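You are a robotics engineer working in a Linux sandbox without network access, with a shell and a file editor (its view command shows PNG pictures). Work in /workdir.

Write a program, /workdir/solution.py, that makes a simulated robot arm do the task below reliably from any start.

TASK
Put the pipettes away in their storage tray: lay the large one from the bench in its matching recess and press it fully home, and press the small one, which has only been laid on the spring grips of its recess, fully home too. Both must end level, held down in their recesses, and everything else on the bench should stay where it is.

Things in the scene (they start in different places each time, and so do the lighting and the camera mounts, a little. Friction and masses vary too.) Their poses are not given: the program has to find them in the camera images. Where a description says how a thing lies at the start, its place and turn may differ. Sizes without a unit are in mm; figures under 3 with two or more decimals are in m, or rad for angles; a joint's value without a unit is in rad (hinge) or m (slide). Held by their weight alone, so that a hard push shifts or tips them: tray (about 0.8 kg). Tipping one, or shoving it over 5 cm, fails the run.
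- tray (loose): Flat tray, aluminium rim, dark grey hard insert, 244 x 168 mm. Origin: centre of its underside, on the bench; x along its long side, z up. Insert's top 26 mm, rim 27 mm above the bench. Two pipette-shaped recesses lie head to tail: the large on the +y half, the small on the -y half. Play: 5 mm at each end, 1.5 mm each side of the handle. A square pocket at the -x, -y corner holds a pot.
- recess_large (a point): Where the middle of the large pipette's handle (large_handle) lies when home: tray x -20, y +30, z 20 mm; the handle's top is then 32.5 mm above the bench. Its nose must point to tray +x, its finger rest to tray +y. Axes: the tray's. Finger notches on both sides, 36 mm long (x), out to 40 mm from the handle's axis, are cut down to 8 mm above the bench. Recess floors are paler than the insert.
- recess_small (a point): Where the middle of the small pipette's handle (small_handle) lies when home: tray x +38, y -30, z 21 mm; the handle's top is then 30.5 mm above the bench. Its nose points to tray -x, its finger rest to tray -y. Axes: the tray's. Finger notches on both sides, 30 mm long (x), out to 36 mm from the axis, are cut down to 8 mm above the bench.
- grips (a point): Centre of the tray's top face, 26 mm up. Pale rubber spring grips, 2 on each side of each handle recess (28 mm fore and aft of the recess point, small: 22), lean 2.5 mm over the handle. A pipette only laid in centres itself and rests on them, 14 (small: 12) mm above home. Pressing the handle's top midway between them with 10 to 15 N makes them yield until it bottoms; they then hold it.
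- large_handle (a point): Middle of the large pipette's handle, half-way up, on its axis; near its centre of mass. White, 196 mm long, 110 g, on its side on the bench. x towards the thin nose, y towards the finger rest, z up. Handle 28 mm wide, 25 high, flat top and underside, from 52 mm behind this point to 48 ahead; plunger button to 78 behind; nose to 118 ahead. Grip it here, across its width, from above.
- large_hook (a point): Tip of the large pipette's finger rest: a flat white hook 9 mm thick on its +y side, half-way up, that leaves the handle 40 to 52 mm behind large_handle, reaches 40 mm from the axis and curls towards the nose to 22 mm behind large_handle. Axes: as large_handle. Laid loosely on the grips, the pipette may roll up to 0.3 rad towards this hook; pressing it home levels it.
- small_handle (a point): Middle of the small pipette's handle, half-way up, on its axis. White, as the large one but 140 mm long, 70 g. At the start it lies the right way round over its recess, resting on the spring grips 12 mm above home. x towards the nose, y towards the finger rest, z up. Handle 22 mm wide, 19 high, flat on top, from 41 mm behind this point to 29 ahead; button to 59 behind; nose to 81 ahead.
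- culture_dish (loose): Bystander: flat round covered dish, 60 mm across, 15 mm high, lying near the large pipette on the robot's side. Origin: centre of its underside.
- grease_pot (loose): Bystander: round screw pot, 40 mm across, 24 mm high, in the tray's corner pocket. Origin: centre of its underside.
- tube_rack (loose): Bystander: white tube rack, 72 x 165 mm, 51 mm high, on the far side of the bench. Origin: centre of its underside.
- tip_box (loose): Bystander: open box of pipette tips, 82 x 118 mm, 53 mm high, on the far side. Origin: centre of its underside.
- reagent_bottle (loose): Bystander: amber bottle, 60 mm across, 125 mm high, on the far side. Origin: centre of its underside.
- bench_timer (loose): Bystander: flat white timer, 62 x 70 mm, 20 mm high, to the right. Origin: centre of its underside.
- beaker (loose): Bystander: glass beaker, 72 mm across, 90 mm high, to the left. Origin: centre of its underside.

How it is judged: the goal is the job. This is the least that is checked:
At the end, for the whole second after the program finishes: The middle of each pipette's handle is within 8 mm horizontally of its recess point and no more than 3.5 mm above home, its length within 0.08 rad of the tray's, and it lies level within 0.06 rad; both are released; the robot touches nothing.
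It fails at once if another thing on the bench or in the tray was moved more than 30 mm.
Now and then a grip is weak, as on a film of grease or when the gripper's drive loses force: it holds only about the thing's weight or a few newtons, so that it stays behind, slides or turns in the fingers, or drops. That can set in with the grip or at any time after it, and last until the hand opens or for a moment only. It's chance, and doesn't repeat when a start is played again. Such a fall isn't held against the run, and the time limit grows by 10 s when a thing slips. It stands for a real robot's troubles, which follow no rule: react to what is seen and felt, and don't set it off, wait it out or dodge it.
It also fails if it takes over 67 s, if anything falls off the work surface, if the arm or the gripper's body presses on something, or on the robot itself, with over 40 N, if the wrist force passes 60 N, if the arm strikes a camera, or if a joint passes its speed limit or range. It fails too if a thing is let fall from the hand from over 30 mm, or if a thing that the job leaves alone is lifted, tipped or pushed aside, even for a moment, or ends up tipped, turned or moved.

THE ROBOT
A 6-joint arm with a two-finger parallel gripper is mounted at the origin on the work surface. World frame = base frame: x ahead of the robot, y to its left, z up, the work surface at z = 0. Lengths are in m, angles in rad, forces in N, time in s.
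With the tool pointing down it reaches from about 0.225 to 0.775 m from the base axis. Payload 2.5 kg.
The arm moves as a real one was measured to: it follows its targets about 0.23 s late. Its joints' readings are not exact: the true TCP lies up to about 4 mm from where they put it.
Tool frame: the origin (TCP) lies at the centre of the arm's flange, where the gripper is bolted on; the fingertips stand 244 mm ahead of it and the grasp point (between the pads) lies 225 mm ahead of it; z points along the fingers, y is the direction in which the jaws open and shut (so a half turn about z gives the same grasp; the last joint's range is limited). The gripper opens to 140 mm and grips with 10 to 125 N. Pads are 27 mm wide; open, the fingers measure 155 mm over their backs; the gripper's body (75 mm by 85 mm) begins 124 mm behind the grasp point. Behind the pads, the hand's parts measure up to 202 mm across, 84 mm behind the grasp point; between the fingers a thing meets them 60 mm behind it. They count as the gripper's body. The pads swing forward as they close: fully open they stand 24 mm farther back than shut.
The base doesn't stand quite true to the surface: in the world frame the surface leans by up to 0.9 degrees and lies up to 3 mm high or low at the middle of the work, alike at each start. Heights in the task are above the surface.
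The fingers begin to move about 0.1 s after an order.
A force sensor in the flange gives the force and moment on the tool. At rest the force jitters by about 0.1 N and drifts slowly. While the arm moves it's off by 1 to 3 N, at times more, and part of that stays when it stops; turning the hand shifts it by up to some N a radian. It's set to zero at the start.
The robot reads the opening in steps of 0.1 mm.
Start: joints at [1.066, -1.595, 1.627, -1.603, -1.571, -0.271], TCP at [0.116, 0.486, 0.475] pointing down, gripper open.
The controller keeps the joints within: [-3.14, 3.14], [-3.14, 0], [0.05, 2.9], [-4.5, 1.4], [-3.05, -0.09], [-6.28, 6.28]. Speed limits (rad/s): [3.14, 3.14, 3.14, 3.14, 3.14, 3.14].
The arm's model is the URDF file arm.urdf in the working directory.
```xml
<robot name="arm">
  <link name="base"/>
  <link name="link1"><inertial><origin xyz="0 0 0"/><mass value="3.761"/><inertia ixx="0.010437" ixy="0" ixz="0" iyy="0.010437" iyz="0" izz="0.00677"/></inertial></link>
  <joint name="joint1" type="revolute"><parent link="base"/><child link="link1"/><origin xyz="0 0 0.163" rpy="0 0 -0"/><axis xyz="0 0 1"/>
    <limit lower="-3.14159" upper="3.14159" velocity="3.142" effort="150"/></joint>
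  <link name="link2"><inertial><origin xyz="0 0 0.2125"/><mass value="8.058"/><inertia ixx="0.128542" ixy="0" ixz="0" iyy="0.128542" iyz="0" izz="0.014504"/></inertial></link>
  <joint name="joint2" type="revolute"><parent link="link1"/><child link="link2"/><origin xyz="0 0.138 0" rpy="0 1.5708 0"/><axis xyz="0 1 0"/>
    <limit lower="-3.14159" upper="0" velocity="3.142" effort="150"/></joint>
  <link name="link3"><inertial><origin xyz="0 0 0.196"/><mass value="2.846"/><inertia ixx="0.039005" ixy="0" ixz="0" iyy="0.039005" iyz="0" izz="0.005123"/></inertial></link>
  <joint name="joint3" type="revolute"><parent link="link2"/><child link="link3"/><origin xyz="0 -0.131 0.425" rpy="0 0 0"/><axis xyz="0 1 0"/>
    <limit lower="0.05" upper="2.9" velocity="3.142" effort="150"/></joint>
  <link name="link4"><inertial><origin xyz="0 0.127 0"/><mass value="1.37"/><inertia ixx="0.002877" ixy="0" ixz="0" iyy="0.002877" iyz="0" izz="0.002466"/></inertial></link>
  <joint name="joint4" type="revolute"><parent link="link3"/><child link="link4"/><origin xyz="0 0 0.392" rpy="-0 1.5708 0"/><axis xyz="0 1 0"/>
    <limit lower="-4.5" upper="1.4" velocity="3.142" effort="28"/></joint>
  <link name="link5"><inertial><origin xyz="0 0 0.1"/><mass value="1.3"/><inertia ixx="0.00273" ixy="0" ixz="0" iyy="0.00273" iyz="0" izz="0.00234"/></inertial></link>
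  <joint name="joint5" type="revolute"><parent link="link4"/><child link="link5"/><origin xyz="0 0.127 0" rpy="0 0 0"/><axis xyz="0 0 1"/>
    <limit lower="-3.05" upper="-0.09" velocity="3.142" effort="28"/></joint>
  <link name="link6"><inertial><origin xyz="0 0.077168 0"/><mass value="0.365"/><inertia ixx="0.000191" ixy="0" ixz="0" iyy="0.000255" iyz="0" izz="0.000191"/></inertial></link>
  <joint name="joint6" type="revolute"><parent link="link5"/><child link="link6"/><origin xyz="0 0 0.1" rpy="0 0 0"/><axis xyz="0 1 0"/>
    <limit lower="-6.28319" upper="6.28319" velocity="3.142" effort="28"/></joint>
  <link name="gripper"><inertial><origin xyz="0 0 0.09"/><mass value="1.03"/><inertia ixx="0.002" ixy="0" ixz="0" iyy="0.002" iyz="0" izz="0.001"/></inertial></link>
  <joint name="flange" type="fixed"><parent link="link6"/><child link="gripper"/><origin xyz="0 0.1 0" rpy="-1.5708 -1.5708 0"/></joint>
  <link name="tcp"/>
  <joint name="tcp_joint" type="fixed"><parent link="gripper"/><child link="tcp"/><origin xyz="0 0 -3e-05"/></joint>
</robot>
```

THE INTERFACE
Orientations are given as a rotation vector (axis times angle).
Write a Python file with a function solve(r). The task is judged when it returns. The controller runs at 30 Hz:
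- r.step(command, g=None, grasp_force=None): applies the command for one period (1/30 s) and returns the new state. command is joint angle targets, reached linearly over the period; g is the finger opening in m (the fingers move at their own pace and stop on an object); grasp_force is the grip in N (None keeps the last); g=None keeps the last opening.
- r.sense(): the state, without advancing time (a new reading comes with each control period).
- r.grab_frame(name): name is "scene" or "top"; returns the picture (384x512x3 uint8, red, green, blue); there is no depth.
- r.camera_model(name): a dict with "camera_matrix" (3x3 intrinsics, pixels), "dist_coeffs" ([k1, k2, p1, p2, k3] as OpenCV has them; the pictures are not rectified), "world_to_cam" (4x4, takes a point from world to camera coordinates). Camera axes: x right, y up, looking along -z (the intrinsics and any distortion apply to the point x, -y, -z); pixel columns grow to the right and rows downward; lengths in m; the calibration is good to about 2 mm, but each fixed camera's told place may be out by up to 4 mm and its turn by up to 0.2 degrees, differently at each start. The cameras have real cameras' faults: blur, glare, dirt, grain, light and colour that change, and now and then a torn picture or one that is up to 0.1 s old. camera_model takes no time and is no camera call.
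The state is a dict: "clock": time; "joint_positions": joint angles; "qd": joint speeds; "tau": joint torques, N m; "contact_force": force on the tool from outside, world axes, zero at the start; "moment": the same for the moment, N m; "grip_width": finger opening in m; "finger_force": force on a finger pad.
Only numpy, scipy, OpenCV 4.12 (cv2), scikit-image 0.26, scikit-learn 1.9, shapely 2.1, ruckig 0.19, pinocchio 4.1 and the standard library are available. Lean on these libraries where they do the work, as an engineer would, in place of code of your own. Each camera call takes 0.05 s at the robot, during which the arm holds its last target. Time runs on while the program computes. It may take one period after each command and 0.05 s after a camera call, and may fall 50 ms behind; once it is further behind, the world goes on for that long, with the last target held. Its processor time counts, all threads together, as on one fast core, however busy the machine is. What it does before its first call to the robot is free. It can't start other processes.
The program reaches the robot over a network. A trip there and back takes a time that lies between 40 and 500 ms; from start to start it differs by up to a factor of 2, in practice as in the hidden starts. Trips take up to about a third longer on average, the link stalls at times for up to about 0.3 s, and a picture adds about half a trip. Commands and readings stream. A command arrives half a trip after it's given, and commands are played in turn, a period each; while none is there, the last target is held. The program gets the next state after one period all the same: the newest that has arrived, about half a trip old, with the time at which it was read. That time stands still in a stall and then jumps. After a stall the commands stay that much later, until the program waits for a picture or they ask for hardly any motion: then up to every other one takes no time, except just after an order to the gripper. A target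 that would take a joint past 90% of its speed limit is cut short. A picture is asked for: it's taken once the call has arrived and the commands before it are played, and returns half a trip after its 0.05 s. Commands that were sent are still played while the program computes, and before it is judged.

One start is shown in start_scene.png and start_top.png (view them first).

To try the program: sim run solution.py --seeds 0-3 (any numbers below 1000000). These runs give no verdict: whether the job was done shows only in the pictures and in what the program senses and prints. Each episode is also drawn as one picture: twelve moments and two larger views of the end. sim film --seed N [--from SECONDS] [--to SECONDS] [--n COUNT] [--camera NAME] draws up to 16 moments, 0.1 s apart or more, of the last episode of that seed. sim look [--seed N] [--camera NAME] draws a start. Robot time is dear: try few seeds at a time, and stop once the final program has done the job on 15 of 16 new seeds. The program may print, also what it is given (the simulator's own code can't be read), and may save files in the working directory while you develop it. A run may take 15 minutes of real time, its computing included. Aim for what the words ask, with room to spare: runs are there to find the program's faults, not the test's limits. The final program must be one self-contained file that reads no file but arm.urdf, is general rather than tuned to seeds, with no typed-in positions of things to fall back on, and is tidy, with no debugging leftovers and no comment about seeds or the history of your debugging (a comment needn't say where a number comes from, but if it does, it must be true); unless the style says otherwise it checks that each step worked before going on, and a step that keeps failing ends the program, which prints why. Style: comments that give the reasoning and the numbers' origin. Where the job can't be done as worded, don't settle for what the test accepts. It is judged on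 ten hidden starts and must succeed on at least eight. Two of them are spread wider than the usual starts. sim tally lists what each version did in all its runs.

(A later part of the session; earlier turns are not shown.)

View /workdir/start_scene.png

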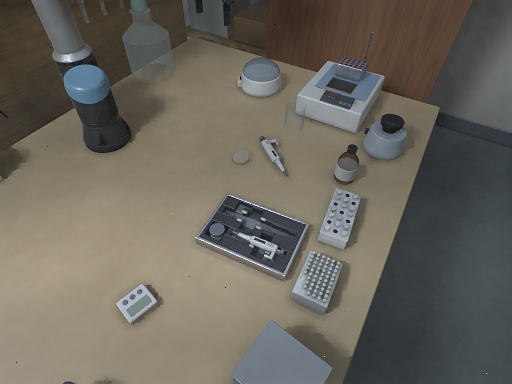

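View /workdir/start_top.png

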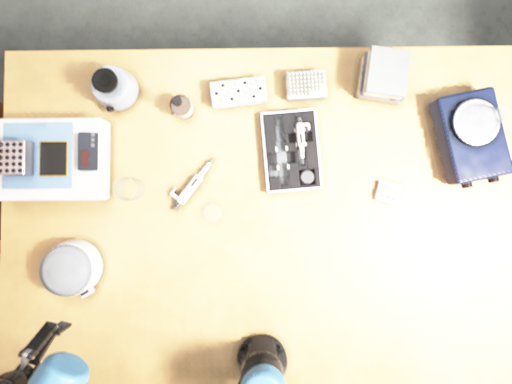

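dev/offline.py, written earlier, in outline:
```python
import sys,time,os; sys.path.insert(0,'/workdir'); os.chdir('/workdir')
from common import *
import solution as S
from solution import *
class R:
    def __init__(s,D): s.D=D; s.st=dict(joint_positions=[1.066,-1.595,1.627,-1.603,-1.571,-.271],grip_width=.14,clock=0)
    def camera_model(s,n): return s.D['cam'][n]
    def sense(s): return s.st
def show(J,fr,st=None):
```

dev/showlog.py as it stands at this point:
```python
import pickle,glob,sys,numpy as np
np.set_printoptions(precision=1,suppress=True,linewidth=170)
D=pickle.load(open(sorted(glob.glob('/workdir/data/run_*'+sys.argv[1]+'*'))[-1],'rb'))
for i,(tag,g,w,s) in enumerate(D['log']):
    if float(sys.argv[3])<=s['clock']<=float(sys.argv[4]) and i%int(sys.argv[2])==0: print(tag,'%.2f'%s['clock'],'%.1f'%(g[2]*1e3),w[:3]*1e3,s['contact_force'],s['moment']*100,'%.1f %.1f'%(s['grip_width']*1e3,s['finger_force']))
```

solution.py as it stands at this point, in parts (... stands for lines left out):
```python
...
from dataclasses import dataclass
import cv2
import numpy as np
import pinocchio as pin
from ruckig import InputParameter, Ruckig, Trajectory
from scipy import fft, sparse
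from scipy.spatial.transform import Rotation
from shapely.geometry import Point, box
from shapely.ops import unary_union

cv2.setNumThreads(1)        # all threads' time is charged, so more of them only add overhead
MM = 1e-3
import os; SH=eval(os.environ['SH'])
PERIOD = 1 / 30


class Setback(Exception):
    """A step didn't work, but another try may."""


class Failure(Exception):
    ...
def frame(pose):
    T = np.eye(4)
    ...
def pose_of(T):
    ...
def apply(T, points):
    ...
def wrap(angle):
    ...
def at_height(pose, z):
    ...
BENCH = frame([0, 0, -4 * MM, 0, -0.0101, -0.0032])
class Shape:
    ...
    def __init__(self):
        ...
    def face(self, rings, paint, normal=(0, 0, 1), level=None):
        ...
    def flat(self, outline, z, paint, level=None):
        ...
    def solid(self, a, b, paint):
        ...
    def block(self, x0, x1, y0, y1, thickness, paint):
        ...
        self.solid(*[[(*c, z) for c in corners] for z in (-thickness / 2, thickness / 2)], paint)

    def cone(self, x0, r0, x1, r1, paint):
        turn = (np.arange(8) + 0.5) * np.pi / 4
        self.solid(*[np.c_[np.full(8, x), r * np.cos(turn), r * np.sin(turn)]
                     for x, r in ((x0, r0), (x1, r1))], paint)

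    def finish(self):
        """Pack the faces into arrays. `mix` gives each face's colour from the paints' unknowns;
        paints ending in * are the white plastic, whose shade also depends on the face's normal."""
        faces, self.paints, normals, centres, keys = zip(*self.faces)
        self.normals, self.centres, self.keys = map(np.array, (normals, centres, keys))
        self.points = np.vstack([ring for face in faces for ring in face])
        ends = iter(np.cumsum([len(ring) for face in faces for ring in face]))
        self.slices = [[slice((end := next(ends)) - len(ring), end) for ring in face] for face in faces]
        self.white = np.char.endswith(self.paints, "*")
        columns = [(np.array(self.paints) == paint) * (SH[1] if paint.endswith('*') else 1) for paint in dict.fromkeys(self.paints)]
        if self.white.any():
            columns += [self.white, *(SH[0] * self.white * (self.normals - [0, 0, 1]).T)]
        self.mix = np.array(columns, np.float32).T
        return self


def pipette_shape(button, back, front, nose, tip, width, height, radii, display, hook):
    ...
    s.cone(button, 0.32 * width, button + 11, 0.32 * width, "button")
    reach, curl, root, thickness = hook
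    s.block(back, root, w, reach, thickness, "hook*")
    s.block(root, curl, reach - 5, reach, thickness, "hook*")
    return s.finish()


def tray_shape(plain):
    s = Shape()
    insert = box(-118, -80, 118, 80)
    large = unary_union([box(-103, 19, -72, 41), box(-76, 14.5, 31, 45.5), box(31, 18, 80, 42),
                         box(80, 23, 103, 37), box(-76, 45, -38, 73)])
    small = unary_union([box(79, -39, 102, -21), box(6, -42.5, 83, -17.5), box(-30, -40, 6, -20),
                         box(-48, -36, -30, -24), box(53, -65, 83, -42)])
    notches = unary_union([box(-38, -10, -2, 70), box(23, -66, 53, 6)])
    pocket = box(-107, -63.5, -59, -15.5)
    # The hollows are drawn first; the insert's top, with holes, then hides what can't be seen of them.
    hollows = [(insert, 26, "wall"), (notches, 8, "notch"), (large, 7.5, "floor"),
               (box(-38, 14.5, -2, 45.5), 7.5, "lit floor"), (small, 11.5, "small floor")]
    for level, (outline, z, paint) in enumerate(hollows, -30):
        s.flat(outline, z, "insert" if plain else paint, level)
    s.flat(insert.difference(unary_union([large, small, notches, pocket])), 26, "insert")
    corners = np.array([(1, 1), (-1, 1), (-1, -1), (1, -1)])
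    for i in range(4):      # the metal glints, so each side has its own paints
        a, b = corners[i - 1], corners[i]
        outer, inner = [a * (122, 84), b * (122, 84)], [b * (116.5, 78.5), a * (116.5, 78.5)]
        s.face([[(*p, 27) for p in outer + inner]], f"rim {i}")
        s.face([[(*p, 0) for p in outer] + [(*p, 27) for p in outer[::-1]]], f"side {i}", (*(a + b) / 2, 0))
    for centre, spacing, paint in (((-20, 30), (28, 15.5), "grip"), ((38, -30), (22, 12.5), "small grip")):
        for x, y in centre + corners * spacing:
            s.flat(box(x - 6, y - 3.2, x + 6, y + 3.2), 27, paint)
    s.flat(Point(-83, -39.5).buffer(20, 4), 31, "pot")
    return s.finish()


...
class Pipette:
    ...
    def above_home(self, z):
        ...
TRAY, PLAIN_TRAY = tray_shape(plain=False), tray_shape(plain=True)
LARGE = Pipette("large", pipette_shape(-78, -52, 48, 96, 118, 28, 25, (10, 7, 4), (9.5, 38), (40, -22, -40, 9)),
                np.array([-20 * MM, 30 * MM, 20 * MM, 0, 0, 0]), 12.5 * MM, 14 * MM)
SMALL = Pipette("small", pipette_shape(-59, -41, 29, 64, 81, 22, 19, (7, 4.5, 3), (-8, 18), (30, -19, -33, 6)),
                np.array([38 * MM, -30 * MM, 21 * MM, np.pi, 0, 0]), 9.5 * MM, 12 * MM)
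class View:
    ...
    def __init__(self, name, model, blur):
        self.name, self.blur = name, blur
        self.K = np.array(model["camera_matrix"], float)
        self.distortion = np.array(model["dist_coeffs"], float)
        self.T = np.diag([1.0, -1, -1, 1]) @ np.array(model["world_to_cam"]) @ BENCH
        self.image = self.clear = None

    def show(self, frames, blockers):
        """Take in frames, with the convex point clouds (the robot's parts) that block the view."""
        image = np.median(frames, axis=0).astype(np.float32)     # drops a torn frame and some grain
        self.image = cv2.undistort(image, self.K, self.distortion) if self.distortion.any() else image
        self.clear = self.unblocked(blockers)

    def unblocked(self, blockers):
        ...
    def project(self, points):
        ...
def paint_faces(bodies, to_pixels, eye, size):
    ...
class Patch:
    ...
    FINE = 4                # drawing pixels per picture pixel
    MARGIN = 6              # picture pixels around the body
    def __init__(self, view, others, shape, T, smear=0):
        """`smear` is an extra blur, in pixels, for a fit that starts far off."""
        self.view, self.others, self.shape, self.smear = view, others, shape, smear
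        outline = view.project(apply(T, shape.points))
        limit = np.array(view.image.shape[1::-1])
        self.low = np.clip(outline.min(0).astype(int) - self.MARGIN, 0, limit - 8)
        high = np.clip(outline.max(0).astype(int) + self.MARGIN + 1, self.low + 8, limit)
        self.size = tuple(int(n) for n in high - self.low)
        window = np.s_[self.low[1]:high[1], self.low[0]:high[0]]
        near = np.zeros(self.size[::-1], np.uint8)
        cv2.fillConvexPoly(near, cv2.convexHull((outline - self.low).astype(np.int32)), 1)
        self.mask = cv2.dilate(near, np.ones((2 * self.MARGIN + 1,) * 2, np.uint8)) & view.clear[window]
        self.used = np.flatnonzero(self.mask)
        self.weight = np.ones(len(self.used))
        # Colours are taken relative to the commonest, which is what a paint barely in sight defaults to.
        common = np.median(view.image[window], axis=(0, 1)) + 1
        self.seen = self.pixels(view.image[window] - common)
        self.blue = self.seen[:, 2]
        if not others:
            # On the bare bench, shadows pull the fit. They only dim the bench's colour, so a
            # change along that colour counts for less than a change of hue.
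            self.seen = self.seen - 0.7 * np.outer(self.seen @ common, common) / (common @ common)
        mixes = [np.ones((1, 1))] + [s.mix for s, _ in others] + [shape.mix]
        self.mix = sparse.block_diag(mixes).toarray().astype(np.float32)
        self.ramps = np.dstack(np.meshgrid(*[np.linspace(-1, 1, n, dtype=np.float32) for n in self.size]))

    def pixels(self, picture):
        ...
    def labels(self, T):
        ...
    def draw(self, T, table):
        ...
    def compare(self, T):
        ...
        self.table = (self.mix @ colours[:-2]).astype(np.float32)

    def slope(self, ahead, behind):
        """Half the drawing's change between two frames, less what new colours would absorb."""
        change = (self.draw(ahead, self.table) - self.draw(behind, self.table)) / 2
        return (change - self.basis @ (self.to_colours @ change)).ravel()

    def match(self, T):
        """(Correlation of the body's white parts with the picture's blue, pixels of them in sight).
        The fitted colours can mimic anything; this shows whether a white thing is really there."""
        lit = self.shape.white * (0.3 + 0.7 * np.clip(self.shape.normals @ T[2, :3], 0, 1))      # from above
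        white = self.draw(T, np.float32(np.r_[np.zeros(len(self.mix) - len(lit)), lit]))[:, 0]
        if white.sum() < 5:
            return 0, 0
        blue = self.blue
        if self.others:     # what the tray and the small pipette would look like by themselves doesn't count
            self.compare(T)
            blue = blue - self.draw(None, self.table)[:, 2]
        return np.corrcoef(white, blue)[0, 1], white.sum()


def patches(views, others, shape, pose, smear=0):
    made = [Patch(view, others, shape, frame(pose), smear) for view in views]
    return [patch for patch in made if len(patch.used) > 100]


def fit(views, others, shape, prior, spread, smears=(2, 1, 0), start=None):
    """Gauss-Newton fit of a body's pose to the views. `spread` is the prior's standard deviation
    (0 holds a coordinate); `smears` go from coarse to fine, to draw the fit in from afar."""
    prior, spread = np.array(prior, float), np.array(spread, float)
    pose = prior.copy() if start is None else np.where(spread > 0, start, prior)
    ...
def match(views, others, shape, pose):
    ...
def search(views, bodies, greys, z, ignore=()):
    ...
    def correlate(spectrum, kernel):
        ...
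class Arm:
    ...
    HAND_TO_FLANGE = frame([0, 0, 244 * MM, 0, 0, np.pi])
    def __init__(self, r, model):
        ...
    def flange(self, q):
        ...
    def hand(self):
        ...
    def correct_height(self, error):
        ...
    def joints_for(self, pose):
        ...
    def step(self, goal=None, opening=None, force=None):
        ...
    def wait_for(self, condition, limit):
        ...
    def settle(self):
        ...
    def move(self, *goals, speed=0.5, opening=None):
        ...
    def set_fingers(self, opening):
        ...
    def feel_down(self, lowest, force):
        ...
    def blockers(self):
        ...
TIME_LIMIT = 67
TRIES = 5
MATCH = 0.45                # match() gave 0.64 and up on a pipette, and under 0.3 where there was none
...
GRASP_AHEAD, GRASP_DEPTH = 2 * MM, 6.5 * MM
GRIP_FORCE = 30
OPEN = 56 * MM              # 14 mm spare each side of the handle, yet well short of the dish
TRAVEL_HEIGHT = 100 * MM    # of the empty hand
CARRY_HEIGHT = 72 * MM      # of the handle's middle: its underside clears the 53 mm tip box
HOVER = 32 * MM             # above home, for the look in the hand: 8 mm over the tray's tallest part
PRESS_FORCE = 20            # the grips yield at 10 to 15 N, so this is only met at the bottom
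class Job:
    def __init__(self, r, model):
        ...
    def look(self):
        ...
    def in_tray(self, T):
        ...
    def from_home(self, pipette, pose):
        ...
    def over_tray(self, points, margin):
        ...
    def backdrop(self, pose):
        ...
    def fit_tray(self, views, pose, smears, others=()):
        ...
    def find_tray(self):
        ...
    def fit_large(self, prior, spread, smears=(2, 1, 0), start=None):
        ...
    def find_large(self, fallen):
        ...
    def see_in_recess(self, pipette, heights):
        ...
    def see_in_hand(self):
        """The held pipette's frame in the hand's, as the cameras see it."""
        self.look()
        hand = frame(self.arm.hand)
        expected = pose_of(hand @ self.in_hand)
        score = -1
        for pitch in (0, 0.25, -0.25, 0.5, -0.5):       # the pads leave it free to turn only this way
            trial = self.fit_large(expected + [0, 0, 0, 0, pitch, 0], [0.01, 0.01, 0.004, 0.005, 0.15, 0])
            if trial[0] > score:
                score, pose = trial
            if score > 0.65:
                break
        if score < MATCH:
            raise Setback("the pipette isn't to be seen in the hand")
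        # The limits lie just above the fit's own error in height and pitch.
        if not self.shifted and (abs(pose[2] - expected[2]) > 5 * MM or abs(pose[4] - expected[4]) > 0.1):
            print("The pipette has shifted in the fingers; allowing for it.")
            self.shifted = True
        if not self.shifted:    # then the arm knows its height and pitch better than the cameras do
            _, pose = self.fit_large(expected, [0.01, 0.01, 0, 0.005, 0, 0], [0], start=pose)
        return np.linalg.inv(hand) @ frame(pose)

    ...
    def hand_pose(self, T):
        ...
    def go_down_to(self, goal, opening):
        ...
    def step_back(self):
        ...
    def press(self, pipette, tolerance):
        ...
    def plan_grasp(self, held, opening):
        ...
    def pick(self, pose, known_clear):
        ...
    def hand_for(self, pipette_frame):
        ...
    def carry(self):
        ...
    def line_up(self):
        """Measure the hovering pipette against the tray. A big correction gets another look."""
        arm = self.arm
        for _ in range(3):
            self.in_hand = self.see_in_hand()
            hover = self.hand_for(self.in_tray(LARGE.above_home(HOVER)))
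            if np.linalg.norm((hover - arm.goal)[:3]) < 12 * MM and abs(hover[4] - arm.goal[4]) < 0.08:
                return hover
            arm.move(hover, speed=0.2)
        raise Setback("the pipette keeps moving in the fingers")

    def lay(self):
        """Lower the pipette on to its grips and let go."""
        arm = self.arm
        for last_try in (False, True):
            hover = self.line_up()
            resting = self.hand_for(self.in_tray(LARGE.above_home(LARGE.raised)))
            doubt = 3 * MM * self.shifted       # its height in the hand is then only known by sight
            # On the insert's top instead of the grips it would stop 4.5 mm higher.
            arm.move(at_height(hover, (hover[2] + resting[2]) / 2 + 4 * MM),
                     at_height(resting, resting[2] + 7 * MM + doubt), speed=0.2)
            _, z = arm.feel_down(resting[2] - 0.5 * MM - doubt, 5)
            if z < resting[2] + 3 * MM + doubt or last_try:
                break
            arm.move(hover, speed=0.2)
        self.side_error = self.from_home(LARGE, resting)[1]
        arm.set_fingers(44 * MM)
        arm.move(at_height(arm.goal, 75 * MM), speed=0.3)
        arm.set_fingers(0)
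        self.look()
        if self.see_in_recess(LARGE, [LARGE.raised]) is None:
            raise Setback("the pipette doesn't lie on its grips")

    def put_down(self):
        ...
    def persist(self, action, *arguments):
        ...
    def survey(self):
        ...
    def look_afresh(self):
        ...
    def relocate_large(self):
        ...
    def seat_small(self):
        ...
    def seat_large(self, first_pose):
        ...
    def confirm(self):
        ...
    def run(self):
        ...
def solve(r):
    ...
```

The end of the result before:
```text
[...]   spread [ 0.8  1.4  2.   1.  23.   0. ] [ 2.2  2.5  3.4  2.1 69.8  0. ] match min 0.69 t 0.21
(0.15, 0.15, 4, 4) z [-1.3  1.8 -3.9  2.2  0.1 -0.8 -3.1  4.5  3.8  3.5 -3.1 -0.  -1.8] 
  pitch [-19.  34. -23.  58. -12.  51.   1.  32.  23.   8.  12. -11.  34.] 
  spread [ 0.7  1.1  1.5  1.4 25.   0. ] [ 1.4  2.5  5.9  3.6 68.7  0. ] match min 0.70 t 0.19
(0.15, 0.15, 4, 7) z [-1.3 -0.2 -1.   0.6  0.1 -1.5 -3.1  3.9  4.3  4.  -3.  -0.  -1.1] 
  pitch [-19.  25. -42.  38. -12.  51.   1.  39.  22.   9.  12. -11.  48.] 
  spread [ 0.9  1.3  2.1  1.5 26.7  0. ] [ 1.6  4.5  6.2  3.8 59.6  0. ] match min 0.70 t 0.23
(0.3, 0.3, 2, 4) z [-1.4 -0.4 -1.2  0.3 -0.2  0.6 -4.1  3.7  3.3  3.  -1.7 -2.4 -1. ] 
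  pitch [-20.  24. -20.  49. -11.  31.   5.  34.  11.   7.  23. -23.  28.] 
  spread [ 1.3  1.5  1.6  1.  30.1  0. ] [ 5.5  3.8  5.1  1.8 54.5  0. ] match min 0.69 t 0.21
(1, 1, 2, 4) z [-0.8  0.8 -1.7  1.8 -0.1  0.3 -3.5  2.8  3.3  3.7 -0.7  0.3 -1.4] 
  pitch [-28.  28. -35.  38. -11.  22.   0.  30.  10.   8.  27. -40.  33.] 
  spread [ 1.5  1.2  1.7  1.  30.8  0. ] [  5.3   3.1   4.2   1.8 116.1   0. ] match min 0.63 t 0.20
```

```bash
cd /workdir; python - <<'E'
s=open('solution.py').read()
def rep(a,b,new):
    global s
    i=s.index(a); j=s.index(b,i); s=s[:i]+new+s[j:]
s=s.replace("import os; SH=eval(os.environ['SH'])\n","").replace("SH[2]","3").replace("SH[3]","4")
rep("    def finish(self):","        faces, self.paints",'''    def finish(self):
        """Pack the faces into arrays. `mix` gives each face's colour from the paints' unknowns.
        Paints ending in * are the white plastic: one colour, with a little freedom for each
        part's shade and for each face's slant."""
''')
rep("        columns = [(np.array","        self.mix = np.array",'''        columns = [(np.array(self.paints) == paint) * (0.3 if paint.endswith("*") else 1)
                   for paint in dict.fromkeys(self.paints)]
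        if self.white.any():
            columns += [self.white, *(0.3 * self.white * (self.normals - [0, 0, 1]).T)]
''')
s=s.replace("def tray_shape(plain):\n",'''def tray_shape(plain):
    """A `plain` tray, the backdrop for a pipette, has its hollows in the insert's paint: with a
    colour of its own, a pipette-shaped floor could be fitted white and pass for the pipette."""
''')
s=s.replace("abs(pose[2] - expected[2]) > 5 * MM","abs(pose[2] - expected[2]) > 6 * MM")
s=s.replace('''                break
            arm.move(hover, speed=0.2)
''','''                break
            self.shifted = True                 # it may have slid down the pads
            arm.move(hover, speed=0.2)
''')
open('solution.py','w').write(s)
E
cd dev; OMP_NUM_THREADS=1 python offline.py | cut -c1-200; cd ..
time (for s in $(seq 100 129); do for c in scene top; do f=$(sim look --seed $s --camera $c | awk '{print $2}'); mv $f looks/${c}_$s.png; done; done)
```

```bash
cd /workdir/dev; cat > stress.py <<'E'
from offline import *
D=load()[0]; tiles=[]
for s in list(range(12))+list(range(100,130)):
    J=Job(R(D),model)
    for v in J.views: v.show([cv2.imread(f'looks/{v.name}_{s}.png')[...,::-1]],[])
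    greys={"bench": 0.6, "rim": 0.7, "grip": 0.8, "pot": 0.5, "floor": 0.2,"handle*": 1.2, "nose*": 1.2, "hook*": 1.2}
    sc=[]
    for v in J.views:   # nominal camera models: register each camera on the tray
        b=search([v],[(TRAY,np.eye(4)),(SMALL.shape,J.small)],greys,.026); p=J.fit_tray([v],[b[1],b[2],0,b[3],0,0],(2,1,0)); sc.append(b[0])
        if J.tray is None: J.tray=p
        else: dy=p[3]-J.tray[3]; v.T=v.T@frame(p)@np.linalg.inv(frame(J.tray))
    sm=apply(J.in_tray(J.small),SMALL.shape.points*[1.1,1.3,1.3]); out=[]
    for v in J.views:
        b=search([v],[(LARGE.shape,np.eye(4))],{"handle*": 1, "nose*": 1, "hook*": 1, "display": -0.3},.0185,[sm])
        p=fit([v],[],LARGE.shape,[b[1],b[2],.0125,b[3],0,0],[.02,.02,0,.2,0,0]); out.append((b[0],match([v],[],LARGE.shape,p),p))
    print(s,'tray %.2f %.2f dyaw %.2f'%(*sc,dy),J.tray[[0,1,3]]*1e3,'large',['%.2f/%.2f'%o[:2] for o in out],out[0][2][[0,1,3]]*1e3,(out[1][2]-out[0][2])[[0,1,3]]*1e3)
E
OMP_NUM_THREADS=1 python stress.py
```

```text
tray [ 606.3 -214.1    0.    59.3    0.     0. ] L [  590.2   102.5     8.9 -1923.3     0.      0. ] d [  2.8  -4.1 -12.7] match 0.74 t 1.15 small [ 0.9 -0.8 11.6 -0.8 -9.3 -4.3]
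tray [ 568.9  127.4    0.  -287.     0.     0. ] L [  488.4  -263.6    10.1 -2531.6     0.      0. ] d [  4.   -3.  -18.1] match 0.66 t 1.23 small [-0.9 -1.4  9.3 -9.2 -5.3 33.4]
tray [ 602.8 -229.5    0.   314.3    0.     0. ] L [  595.7    96.9    12.6 -1473.      0.      0. ] d [ 0.6 -3.3  0.5] match 0.64 t 1.13 small [  1.8   0.   10.3   0.9 -20.1  11. ]
tray [ 482.4  228.5    0.  -342.1    0.     0. ] L [ 460.6  -39.4   11.  -857.3    0.     0. ] d [ 0.5 -3.3  6.5] match 0.69 t 1.02 small [ -1.6  -1.4   9.9  -9.8  -1.4 -14.8]
tray [ 571.9  226.9    0.  -297.4    0.     0. ] L [  657.7   -63.5     9.8 -1707.2     0.      0. ] d [  1.4  -4.4 -17.1] match 0.76 t 1.00 small [ 0.1 -2.4  9.3  3.8 -9.6 42.1]
tray [ 595.7 -192.5    0.  -150.4    0.     0. ] L [  441.2   266.6    11.8 -2008.      0.      0. ] d [ 0.7 -1.5 -4.9] match 0.72 t 1.03 small [ -1.5  -0.2  13.   -5.4  -4.  -11.6]
tray [ 602.8 -229.6    0.   313.9    0.     0. ] L [  595.5    97.7    11.4 -1475.1     0.      0. ] d [-0.1 -2.1  3.6] match 0.65 t 1.08 small [  1.8  -0.3  10.3   1.3 -14.8 -13.3]
  t 0.00 tray refit [ 0.2 -0.5  0.   0.3  0.   0. ]
hover [ 0.2  0.9 26.9  0.   0.   0. ] 0.8344397089227871 [-2.6  1.  29.7 -0.   9.2  0. ] 0.8215724045224194 [-3.2  1.3 26.9  0.3  0.   0. ]
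  t 0.29 tray refit [ 0.4 -0.9  0.  -1.6  0.   0. ]
laid [ 0.1  0.6 10.8  0.   0.   0. ] 0.7826995638212128 [-2.7 -0.2 14.2 -0.9 -4.9  0. ] 0.7537095651880855 [-3.   0.7 10.8  0.6  0.   0. ]
  t 0.30 tray refit [-0.4  0.7  0.  -7.6  0.   0. ]
free [ -2.2   0.3  14.4 -15.5 -21.4 -28.3] [  2.2  -2.1  -1.  -14.2 -19.   65.9]
  t 0.29 tray refit [-0.9  1.1  0.  -9.1  0.   0. ]
end [ -3.4   2.9  -2.6 -14.5 -16.6 -47. ] [  1.8  -2.3  -1.2 -16.7 -11.3  66.7]
  search [ -3.8   3.8  -3.6 -15.6  -7.  -39.3]
  t 1.38 tray refit [-0.9  1.4  0.  -4.1  0.   0. ]
tray [ 568.9  127.4    0.  -287.1    0.     0. ] L [  488.3  -263.3     9.7 -2531.5     0.      0. ] d [  3.6  -3.4 -11.9] match 0.65 t 1.02 small [ -0.9  -1.6   9.2 -12.3   5.9  25.9]
  t 0.00 tray refit [-0.5 -0.2  0.  -1.6  0.   0. ]
hover [-0.6  0.7 28.3  0.   0.   0. ] 0.810403901593967 [-1.2  1.2 27.3 -1.8 55.2 -0. ] 0.7428369289144274 [ 1.3  0.3 28.3 -4.7  0.   0. ]
  t 0.29 tray refit [0.2 0.5 0.  2.4 0.  0. ]
laid [-0.7  1.  10.9  0.   0.   0. ] 0.7955540434516979 [-1.   0.6 13.3  0.5 82.8 -0. ] 0.7610790035348238 [ 1.7  0.7 10.9 -3.9  0.   0. ]
  t 0.28 tray refit [-0.   0.4  0.  -1.   0.   0. ]
free [ -1.8   3.3   9.5 -11.5  24.6 -14.3] [ -0.9  -1.3  -1.8 -13.9   5.   40.8]
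  t 0.26 tray refit [-0.2  1.4  0.  -1.1  0.   0. ]
end [  0.6   1.2  -2.1   5.7  10.5 -49.7] [ -1.4  -0.9  -1.2 -15.2   5.8  45.3]
  search [ 0.4  1.6 -3.7 11.1 11.6 14. ]
  t 1.54 tray refit [-0.2  0.3  0.   2.7  0.   0. ]

real	3m8.384s
user	0m2.872s
sys	0m0.916s
```

```text
0 tray 0.67 0.77 dyaw -0.02 [ 458.5  260.  -315.5] large ['0.84/0.75', '0.72/0.62'] [ 442.2  -15.2 -832.1] [3.8 6.2 8.3]
1 tray 0.71 0.64 dyaw -0.03 [ 591.4 -208.4  363.7] large ['0.82/0.68', '0.67/0.50'] [  570.8   118.7 -1434.4] [  2.8 -11.3   5.6]
2 tray 0.71 0.74 dyaw 0.00 [ 548.3  153.8 -283. ] large ['0.69/0.38', '0.78/0.77'] [  468.8  -234.5 -2513.1] [  2.1 -10.3 -19.1]
3 tray 0.65 0.60 dyaw 0.00 [ 606.3 -214.6   57.8] large ['0.76/0.68', '0.81/0.80'] [  590.    101.9 -1918. ] [  2.6  -3.6 -13.5]
4 tray 0.69 0.75 dyaw 0.00 [ 545.9  232.4 -296. ] large ['0.78/0.75', '0.72/0.71'] [  632.2   -55.4 -1684.5] [ -7.9   0.6 -45. ]
5 tray 0.71 0.62 dyaw -0.02 [ 593.  -165.9 -111.2] large ['0.80/0.81', '0.72/0.52'] [  420.4   293.7 -1967.9] [  5.1 -18.9 -19.5]
6 tray 0.74 0.75 dyaw 0.01 [390.4 214.3 -77.3] large ['0.76/0.61', '0.78/0.74'] [  489.8   -54.1 -1581.5] [ -4.5   7.2 -18.5]
7 tray 0.71 0.74 dyaw 0.06 [ 479.  -113.7 -191.1] large ['0.81/0.72', '0.80/0.78'] [ 531.6  186.3 -809.3] [ 1.  -1.6 15. ]
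8 tray 0.76 0.71 dyaw -0.02 [510.2 229.3 201.8] large ['0.72/0.60', '0.76/0.81'] [  542.5  -188.8 -1734.1] [-10.8   9.2 -34.1]
9 tray 0.63 0.66 dyaw -0.03 [ 431.4 -193.4  248.5] large ['0.75/0.66', '0.67/0.47'] [  569.3    95.3 -1318. ] [ 2.9 -3.8  7.6]
10 tray 0.72 0.76 dyaw 0.04 [ 508.7  225.8 -251.5] large ['0.79/0.80', '0.75/0.71'] [  525.5  -117.4 -1352.6] [ 1.5 -7.   2.9]
11 tray 0.62 0.74 dyaw -0.05 [ 564.   173.8 -300.6] large ['0.70/0.64', '0.72/0.61'] [  414.3    -6.9 -1637. ] [-0.7 -4.1  2.7]
100 tray 0.76 0.69 dyaw -0.04 [ 450.1  200.6 -276.3] large ['0.79/0.79', '0.77/0.78'] [ 588.4  -92.1 -834.7] [-15.   10.3 -21.5]
101 tray 0.64 0.68 dyaw -0.08 [ 604.4 -250.    75.1] large ['0.83/0.74', '0.80/0.72'] [  620.4    64.2 -1676.8] [  1.4 -21.5 -19.4]
102 tray 0.75 0.69 dyaw -0.02 [431.9 195.3 -99.9] large ['0.75/0.75', '0.69/0.67'] [  504.3   -83.8 -1165.8] [-12.6  10.5 -25.2]
103 tray 0.67 0.57 dyaw -0.05 [ 500.7 -217.   296.3] large ['0.78/0.70', '0.67/0.43'] [  444.8    42.6 -1233.6] [  5.1 -12.3   0.5]
104 tray 0.74 0.79 dyaw -0.03 [ 602.6  257.9 -242.4] large ['0.75/0.69', '0.78/0.77'] [  525.1  -214.4 -1685.8] [ 1.6 -1.6 -9.9]
105 tray 0.75 0.73 dyaw -0.00 [604.8  73.9  12.2] large ['0.78/0.81', '0.71/0.69'] [  569.9  -147.  -1309.5] [ 2.1  6.2 -2.1]
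106 tray 0.68 0.64 dyaw -0.03 [ 612.7 -216.1   27.8] large ['0.82/0.77', '0.69/0.38'] [  437.3    94.5 -1780.4] [ 2.  -7.8 -7.9]
107 tray 0.69 0.77 dyaw 0.00 [535.6 152.7 185.6] large ['0.78/0.76', '0.77/0.80'] [  591.1  -145.  -1061.7] [  0.4  -4.9 -11.2]
108 tray 0.76 0.74 dyaw -0.03 [ 630.5  150.5 -112.2] large ['0.82/0.78', '0.71/0.66'] [  601.3   -71.8 -1108.4] [-0.2  2.3  6. ]
109 tray 0.64 0.67 dyaw -0.03 [ 426.2  -99.4 -110.7] large ['0.79/0.78', '0.76/0.62'] [  636.4    96.5 -1813.6] [-3.5 -3.5  9.7]
110 tray 0.72 0.73 dyaw 0.01 [543.3 -26.4  24.4] large ['0.82/0.79', '0.81/0.78'] [ 621.2  237.3 -783.4] [  3.5 -17.7  15. ]
111 tray 0.66 0.74 dyaw -0.07 [564.5 126.6 152.7] large ['0.71/0.54', '0.68/0.52'] [ 487.5 -215.3 -843.9] [ 4.7 -3.7 13.4]
112 tray 0.76 0.75 dyaw -0.02 [ 524.6  185.9 -330.9] large ['0.76/0.66', '0.79/0.80'] [  523.8   -85.8 -1695.3] [ 3.  -1.5 -7.4]
113 tray 0.73 0.70 dyaw -0.11 [369.1 212.4  98.1] large ['0.74/0.58', '0.76/0.79'] [  456.2  -186.  -1941.2] [ -5.6   9.9 -34.1]
114 tray 0.70 0.59 dyaw 0.01 [ 540.9 -178.6  149.3] large ['0.77/0.66', '0.66/0.46'] [  531.6   121.2 -1309.8] [  4.2 -13.9  -8.4]
115 tray 0.68 0.65 dyaw -0.04 [557.1 -74.3 268.8] large ['0.83/0.79', '0.73/0.63'] [  571.1   269.5 -1193.8] [  5.9 -25.9   4.1]
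116 tray 0.75 0.71 dyaw -0.11 [434.9 280.8 372.1] large ['0.70/0.56', '0.66/0.46'] [  485.3   -65.7 -1206.2] [-3.6 11.2 12.6]
117 tray 0.73 0.72 dyaw -0.03 [514.5 145.2 -72.9] large ['0.79/0.76', '0.76/0.77'] [  481.5  -129.6 -1683.7] [ -6.3   9.1 -43.4]
118 tray 0.65 0.65 dyaw -0.10 [ 479.4 -288.4 -142.9] large ['0.82/0.74', '0.73/0.71'] [ 583.5  288.9 -923.9] [ 0.8 10.3 20. ]
119 tray 0.77 0.78 dyaw -0.03 [ 552.6   83.  -222.5] large ['0.74/0.55', '0.81/0.82'] [  455.2  -191.2 -2320.3] [  0.3   2.1 -20.2]
120 tray 0.74 0.74 dyaw -0.01 [433.9 234.8 145.1] large ['0.78/0.79', '0.77/0.75'] [  577.8   -17.6 -1630.4] [ -4.4   0.9 -23.3]
121 tray 0.68 0.75 dyaw -0.08 [568.8 201.2  92.4] large ['0.81/0.83', '0.76/0.79'] [  411.6     7.  -1318.2] [2.3 1.7 3.9]
122 tray 0.71 0.78 dyaw -0.08 [ 447.4  189.8 -160.3] large ['0.77/0.64', '0.81/0.80'] [  476.3   -74.4 -1943.5] [  0.9  -1.5 -23.1]
123 tray 0.65 0.55 dyaw -0.01 [ 427.2 -173.8 -191.1] large ['0.77/0.69', '0.66/0.32'] [  423.2   144.2 -1647.6] [  7.4 -17.8   0.6]
124 tray 0.68 0.69 dyaw -0.03 [ 430.  -209.6  204.4] large ['0.82/0.73', '0.76/0.64'] [  532.8   154.9 -1032.9] [ 1.3 -4.2  4.1]
125 tray 0.77 0.75 dyaw -0.04 [ 430.7  270.4 -175.4] large ['0.77/0.62', '0.69/0.67'] [ 596.1  -94.  -785.3] [-10.5   6.5  -3.2]
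126 tray 0.73 0.72 dyaw -0.04 [393.8 247.2 369.7] large ['0.79/0.80', '0.81/0.84'] [ 547.  -184.5 -882.6] [ 6.3 -1.7 11.8]
127 tray 0.78 0.62 dyaw -0.00 [508.9 173.1 301.8] large ['0.75/0.66', '0.63/0.41'] [481.  197.9 283. ] [  -38.1  -256.1 -1276.5]
128 tray 0.64 0.67 dyaw -0.04 [475.8 -79.3 -36.4] large ['0.82/0.81', '0.82/0.80'] [ 579.7  231.8 -870.7] [-1.6  1.7  2.7]
129 tray 0.66 0.66 dyaw -0.07 [ 473.7 -192.9  326.1] large ['0.78/0.64', '0.76/0.76'] [  550.1   147.7 -1716.3] [  6.  -25.2 -22.5]
```

```bash
cd /workdir; python - <<'E'
s=open('solution.py').read()
def rep(a,b,new):
    global s
    i=s.index(a); j=s.index(b,i); s=s[:i]+new+s[j:]
s=s.replace("        self.blue = self.seen[:, 2]\n","        self.red = view.image[window][..., 0].ravel()[self.used]\n")
rep("    def match(self, T):","def patches(",'''    def match(self, T):
        """(Correlation of the body's white parts with the picture's blue, pixels of them in sight).
        The fitted colours can mimic anything; this shows whether a white thing is really there."""
        lit = self.shape.white * (0.5 + 0.5 * np.clip(self.shape.normals @ T[2, :3], 0, 1))      # from above
        white = self.draw(T, np.float32(np.r_[np.zeros(len(self.mix) - len(lit)), lit]))[:, 0]
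        if white.sum() < 5:
            return 0, 0
        if not self.others:
            return np.corrcoef(white, self.seen[:, 2])[0, 1], white.sum()
        # What the tray and the small pipette would look like by themselves doesn't count.
        self.compare(T)
        score = np.corrcoef(white, (self.seen - self.draw(None, self.table))[:, 2])[0, 1]
        # An empty recess has the right shape, but its floor is much darker than the bench.
        brightness = np.average(self.red, weights=white ** 3) / self.view.bench_red
        DBG.append(brightness)
        return score * np.clip((brightness - 0.5) / 0.2, 0, 1), white.sum()


''')
s=s.replace("        self.clear = self.unblocked(blockers)\n","        self.clear = self.unblocked(blockers)\n        self.bench_red = np.median(self.image[..., 0][self.clear > 0])      # the bench fills most of the view\n")
s=s.replace("self.image = self.clear = None","self.image = self.clear = self.bench_red = None")
open('solution.py','w').write(s)
E
cd dev; cat > mt.py <<'E'
from offline import *
S.DBG=[]
for f in sorted(glob.glob('data/run_*')):
    D=pickle.load(open(f,'rb')); J=Job(R(D),model); J.small=SMALL.above_home(0); L=D['looks']; print(f)
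    for i in range(0,len(L),2):
        for v,(n,fr,b,T,tray,st,g) in zip(J.views,L[i:i+2]): v.T=L[2+(n=='scene')][3]; v.show(fr,b)
        J.tray=tray if i else L[2][4]; J.arm.state=st
        if st['grip_width']>.02 and st['grip_width']<.035:
            e=pose_of(frame(g)@frame([-.002,0,.0065,0,0,0])); sc,p=J.fit_large(e,[.01,.01,.004,.005,.15,0]); S.DBG.clear(); o=J.backdrop(e); tag='hand'
        else:
            o=J.backdrop(e:=pose_of(J.in_tray(LARGE.above_home(0 if g[2]>.14 else .014)))); p=fit(J.views,o,LARGE.shape,e,[0.006, 0.004, 0.006, 0.05, 0.05, 0.1],(1.5,0)); S.DBG.clear(); tag='recess'
        print('  %.1f'%st['clock'],tag,['%.2f/%d'%q.match(frame(p)) for q in patches(J.views,o,LARGE.shape,p)],['%.2f'%b for b in S.DBG])
D=load()[0];out=[]
for s in list(range(12))+list(range(100,130)):
    J=Job(R(D),model); row=[]
    for v in J.views:
        v.show([cv2.imread(f'looks/{v.name}_{s}.png')[...,::-1]],[])
        b=search([v],[(TRAY,np.eye(4)),(SMALL.shape,J.small)],{"bench": 0.6, "rim": 0.7, "grip": 0.8, "pot": 0.5, "floor": 0.2,"handle*": 1.2, "nose*": 1.2, "hook*": 1.2},.026); J.tray=J.fit_tray([v],[b[1],b[2],0,b[3],0,0],(2,1,0))
        o=J.backdrop(e:=pose_of(J.in_tray(LARGE.above_home(0)))); p=fit([v],o,LARGE.shape,e,[0.006, 0.004, 0.006, 0.05, 0.05, 0.1],(1.5,0)); row+=[match([v],o,LARGE.shape,p),S.DBG[-1]]
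        row+=[match([v],o[:1],SMALL.shape,pose_of(o[1][1])),S.DBG[-1]]
        b=search([v],[(LARGE.shape,np.eye(4))],{"handle*": 1, "nose*": 1, "hook*": 1, "display": -0.3},.0185,[apply(o[1][1],SMALL.shape.points*1.3)])
        p=fit([v],[],LARGE.shape,[b[1],b[2],.0125,b[3],0,0],[.02,.02,0,.2,0,0]); row.append(match([v],[],LARGE.shape,p))
    out.append(row)
np.set_printoptions(precision=2); print('empty m,b | small m,b | bench m   (top, scene)'); print(np.percentile(out,[0,5,50,95,100],axis=0))
E
OMP_NUM_THREADS=1 python mt.py
```

```text
data/run_1799217826_418_185.pkl
  0.0 recess ['0.15/428', '0.01/224'] ['0.55', '0.51']
  14.9 hand ['0.91/74', '0.90/221'] []
  19.2 hand ['0.85/143', '0.86/114'] ['1.10', '1.20']
  24.6 recess ['0.86/162', '0.89/250'] ['1.10', '1.20']
  33.6 recess ['0.90/436', '0.89/234'] ['1.10', '1.21']
data/run_1799217828_572_226.pkl
  0.0 recess ['0.13/399', '0.00/246'] ['0.55', '0.49']
  15.7 hand ['0.62/15', '0.87/250'] []
  19.8 hand ['0.82/94', '0.83/121'] ['1.15', '1.23']
  25.1 recess ['0.80/93', '0.82/276'] ['1.05', '1.18']
  34.7 recess ['0.85/399', '0.88/247'] ['1.13', '1.22']
data/run_1799217836_596_-192.pkl
  0.0 recess ['0.35/403', '0.38/503'] ['0.62', '0.80']
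  17.7 hand ['0.95/130', '0.71/141'] []
  22.6 hand ['0.00/0', '0.73/181'] ['1.64']
  28.2 recess ['0.00/0', '0.76/418'] ['1.64']
  38.6 recess ['0.88/414', '0.79/508'] ['1.20', '1.56']
data/run_1799217862_606_-213.pkl
  0.0 recess ['0.27/393', '0.38/488'] ['0.61', '0.72']
  19.1 recess ['0.28/393', '0.37/490'] ['0.62', '0.72']
  29.4 hand ['0.93/111', '0.87/188'] []
  34.3 hand ['0.82/33', '0.70/198'] ['1.21', '1.46']
  40.0 recess ['0.80/26', '0.77/471'] ['1.15', '1.45']
  50.4 recess ['0.83/412', '0.83/523'] ['1.15', '1.46']
data/run_1799218124_496_-113.pkl
  0.0 recess ['0.17/412', '0.22/378'] ['0.58', '0.59']
  17.2 recess ['0.17/414', '0.20/379'] ['0.58', '0.58']
  27.8 recess ['0.11/408', '0.17/381'] ['0.58', '0.59']
  37.4 hand ['0.62/136', '0.41/149'] ['1.06', '0.95']
  41.1 hand ['0.73/148'] ['1.30']
  46.6 recess ['0.81/395'] ['1.31']
  56.3 recess ['0.85/422', '0.89/410'] ['1.12', '1.30']
data/run_1799218239_529_188.pkl
  0.0 recess ['0.07/415', '0.00/241'] ['0.53', '0.48']
  21.9 recess ['0.39/429', '0.50/289'] ['0.78', '0.97']
  31.7 hand ['0.80/124', '0.76/129'] ['1.08', '1.25']
  34.5 hand ['0.79/151', '0.81/192'] ['1.05', '1.22']
  37.4 hand ['0.80/165', '0.68/154'] ['1.04', '1.16']
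  39.8 hand ['0.86/167', '0.70/184'] ['1.14', '1.16']
  45.8 recess ['0.81/199', '0.78/309'] ['1.09', '1.17']
  55.4 recess ['0.82/432', '0.83/256'] ['1.08', '1.23']
data/run_1799218371_443_-209.pkl
  0.0 recess ['0.36/412', '0.44/454'] ['0.64', '0.72']
  22.1 recess ['0.82/438', '0.72/532'] ['1.06', '1.49']
  32.9 hand ['0.89/127', '0.75/209'] ['1.07', '1.46']
  35.4 hand ['0.89/120', '0.77/201'] ['1.08', '1.48']
  41.6 recess ['0.79/151', '0.80/410'] ['1.01', '1.46']
  51.1 recess ['0.87/422', '0.84/479'] ['1.08', '1.45']
data/run_1799218490_586_167.pkl
  0.0 recess ['0.18/400', '0.00/285'] ['0.62', '0.49']
  16.5 hand ['0.38/45', '0.74/218'] []
  20.3 hand ['0.83/145', '0.57/133'] ['1.03', '0.95']
  22.6 hand ['0.76/164', '0.23/129'] ['1.03', '0.66']
  29.1 recess ['0.70/135', '0.80/302'] ['0.93', '1.21']
  39.3 recess ['0.80/393', '0.87/274'] ['1.04', '1.25']
empty m,b | small m,b | bench m   (top, scene)
[[ 0.02  0.51  0.75  0.98  0.61 -0.05  0.47  0.62  1.12  0.61]
 [ 0.04  0.53  0.83  1.02  0.75  0.    0.48  0.74  1.26  0.63]
 [ 0.27  0.61  0.88  1.11  0.87  0.09  0.57  0.83  1.39  0.84]
 [ 0.58  0.7   0.92  1.22  0.93  0.52  0.83  0.86  1.62  0.9 ]
 [ 0.78  0.97  0.92  1.48  0.94  0.57  0.92  0.86  1.75  0.93]]
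```

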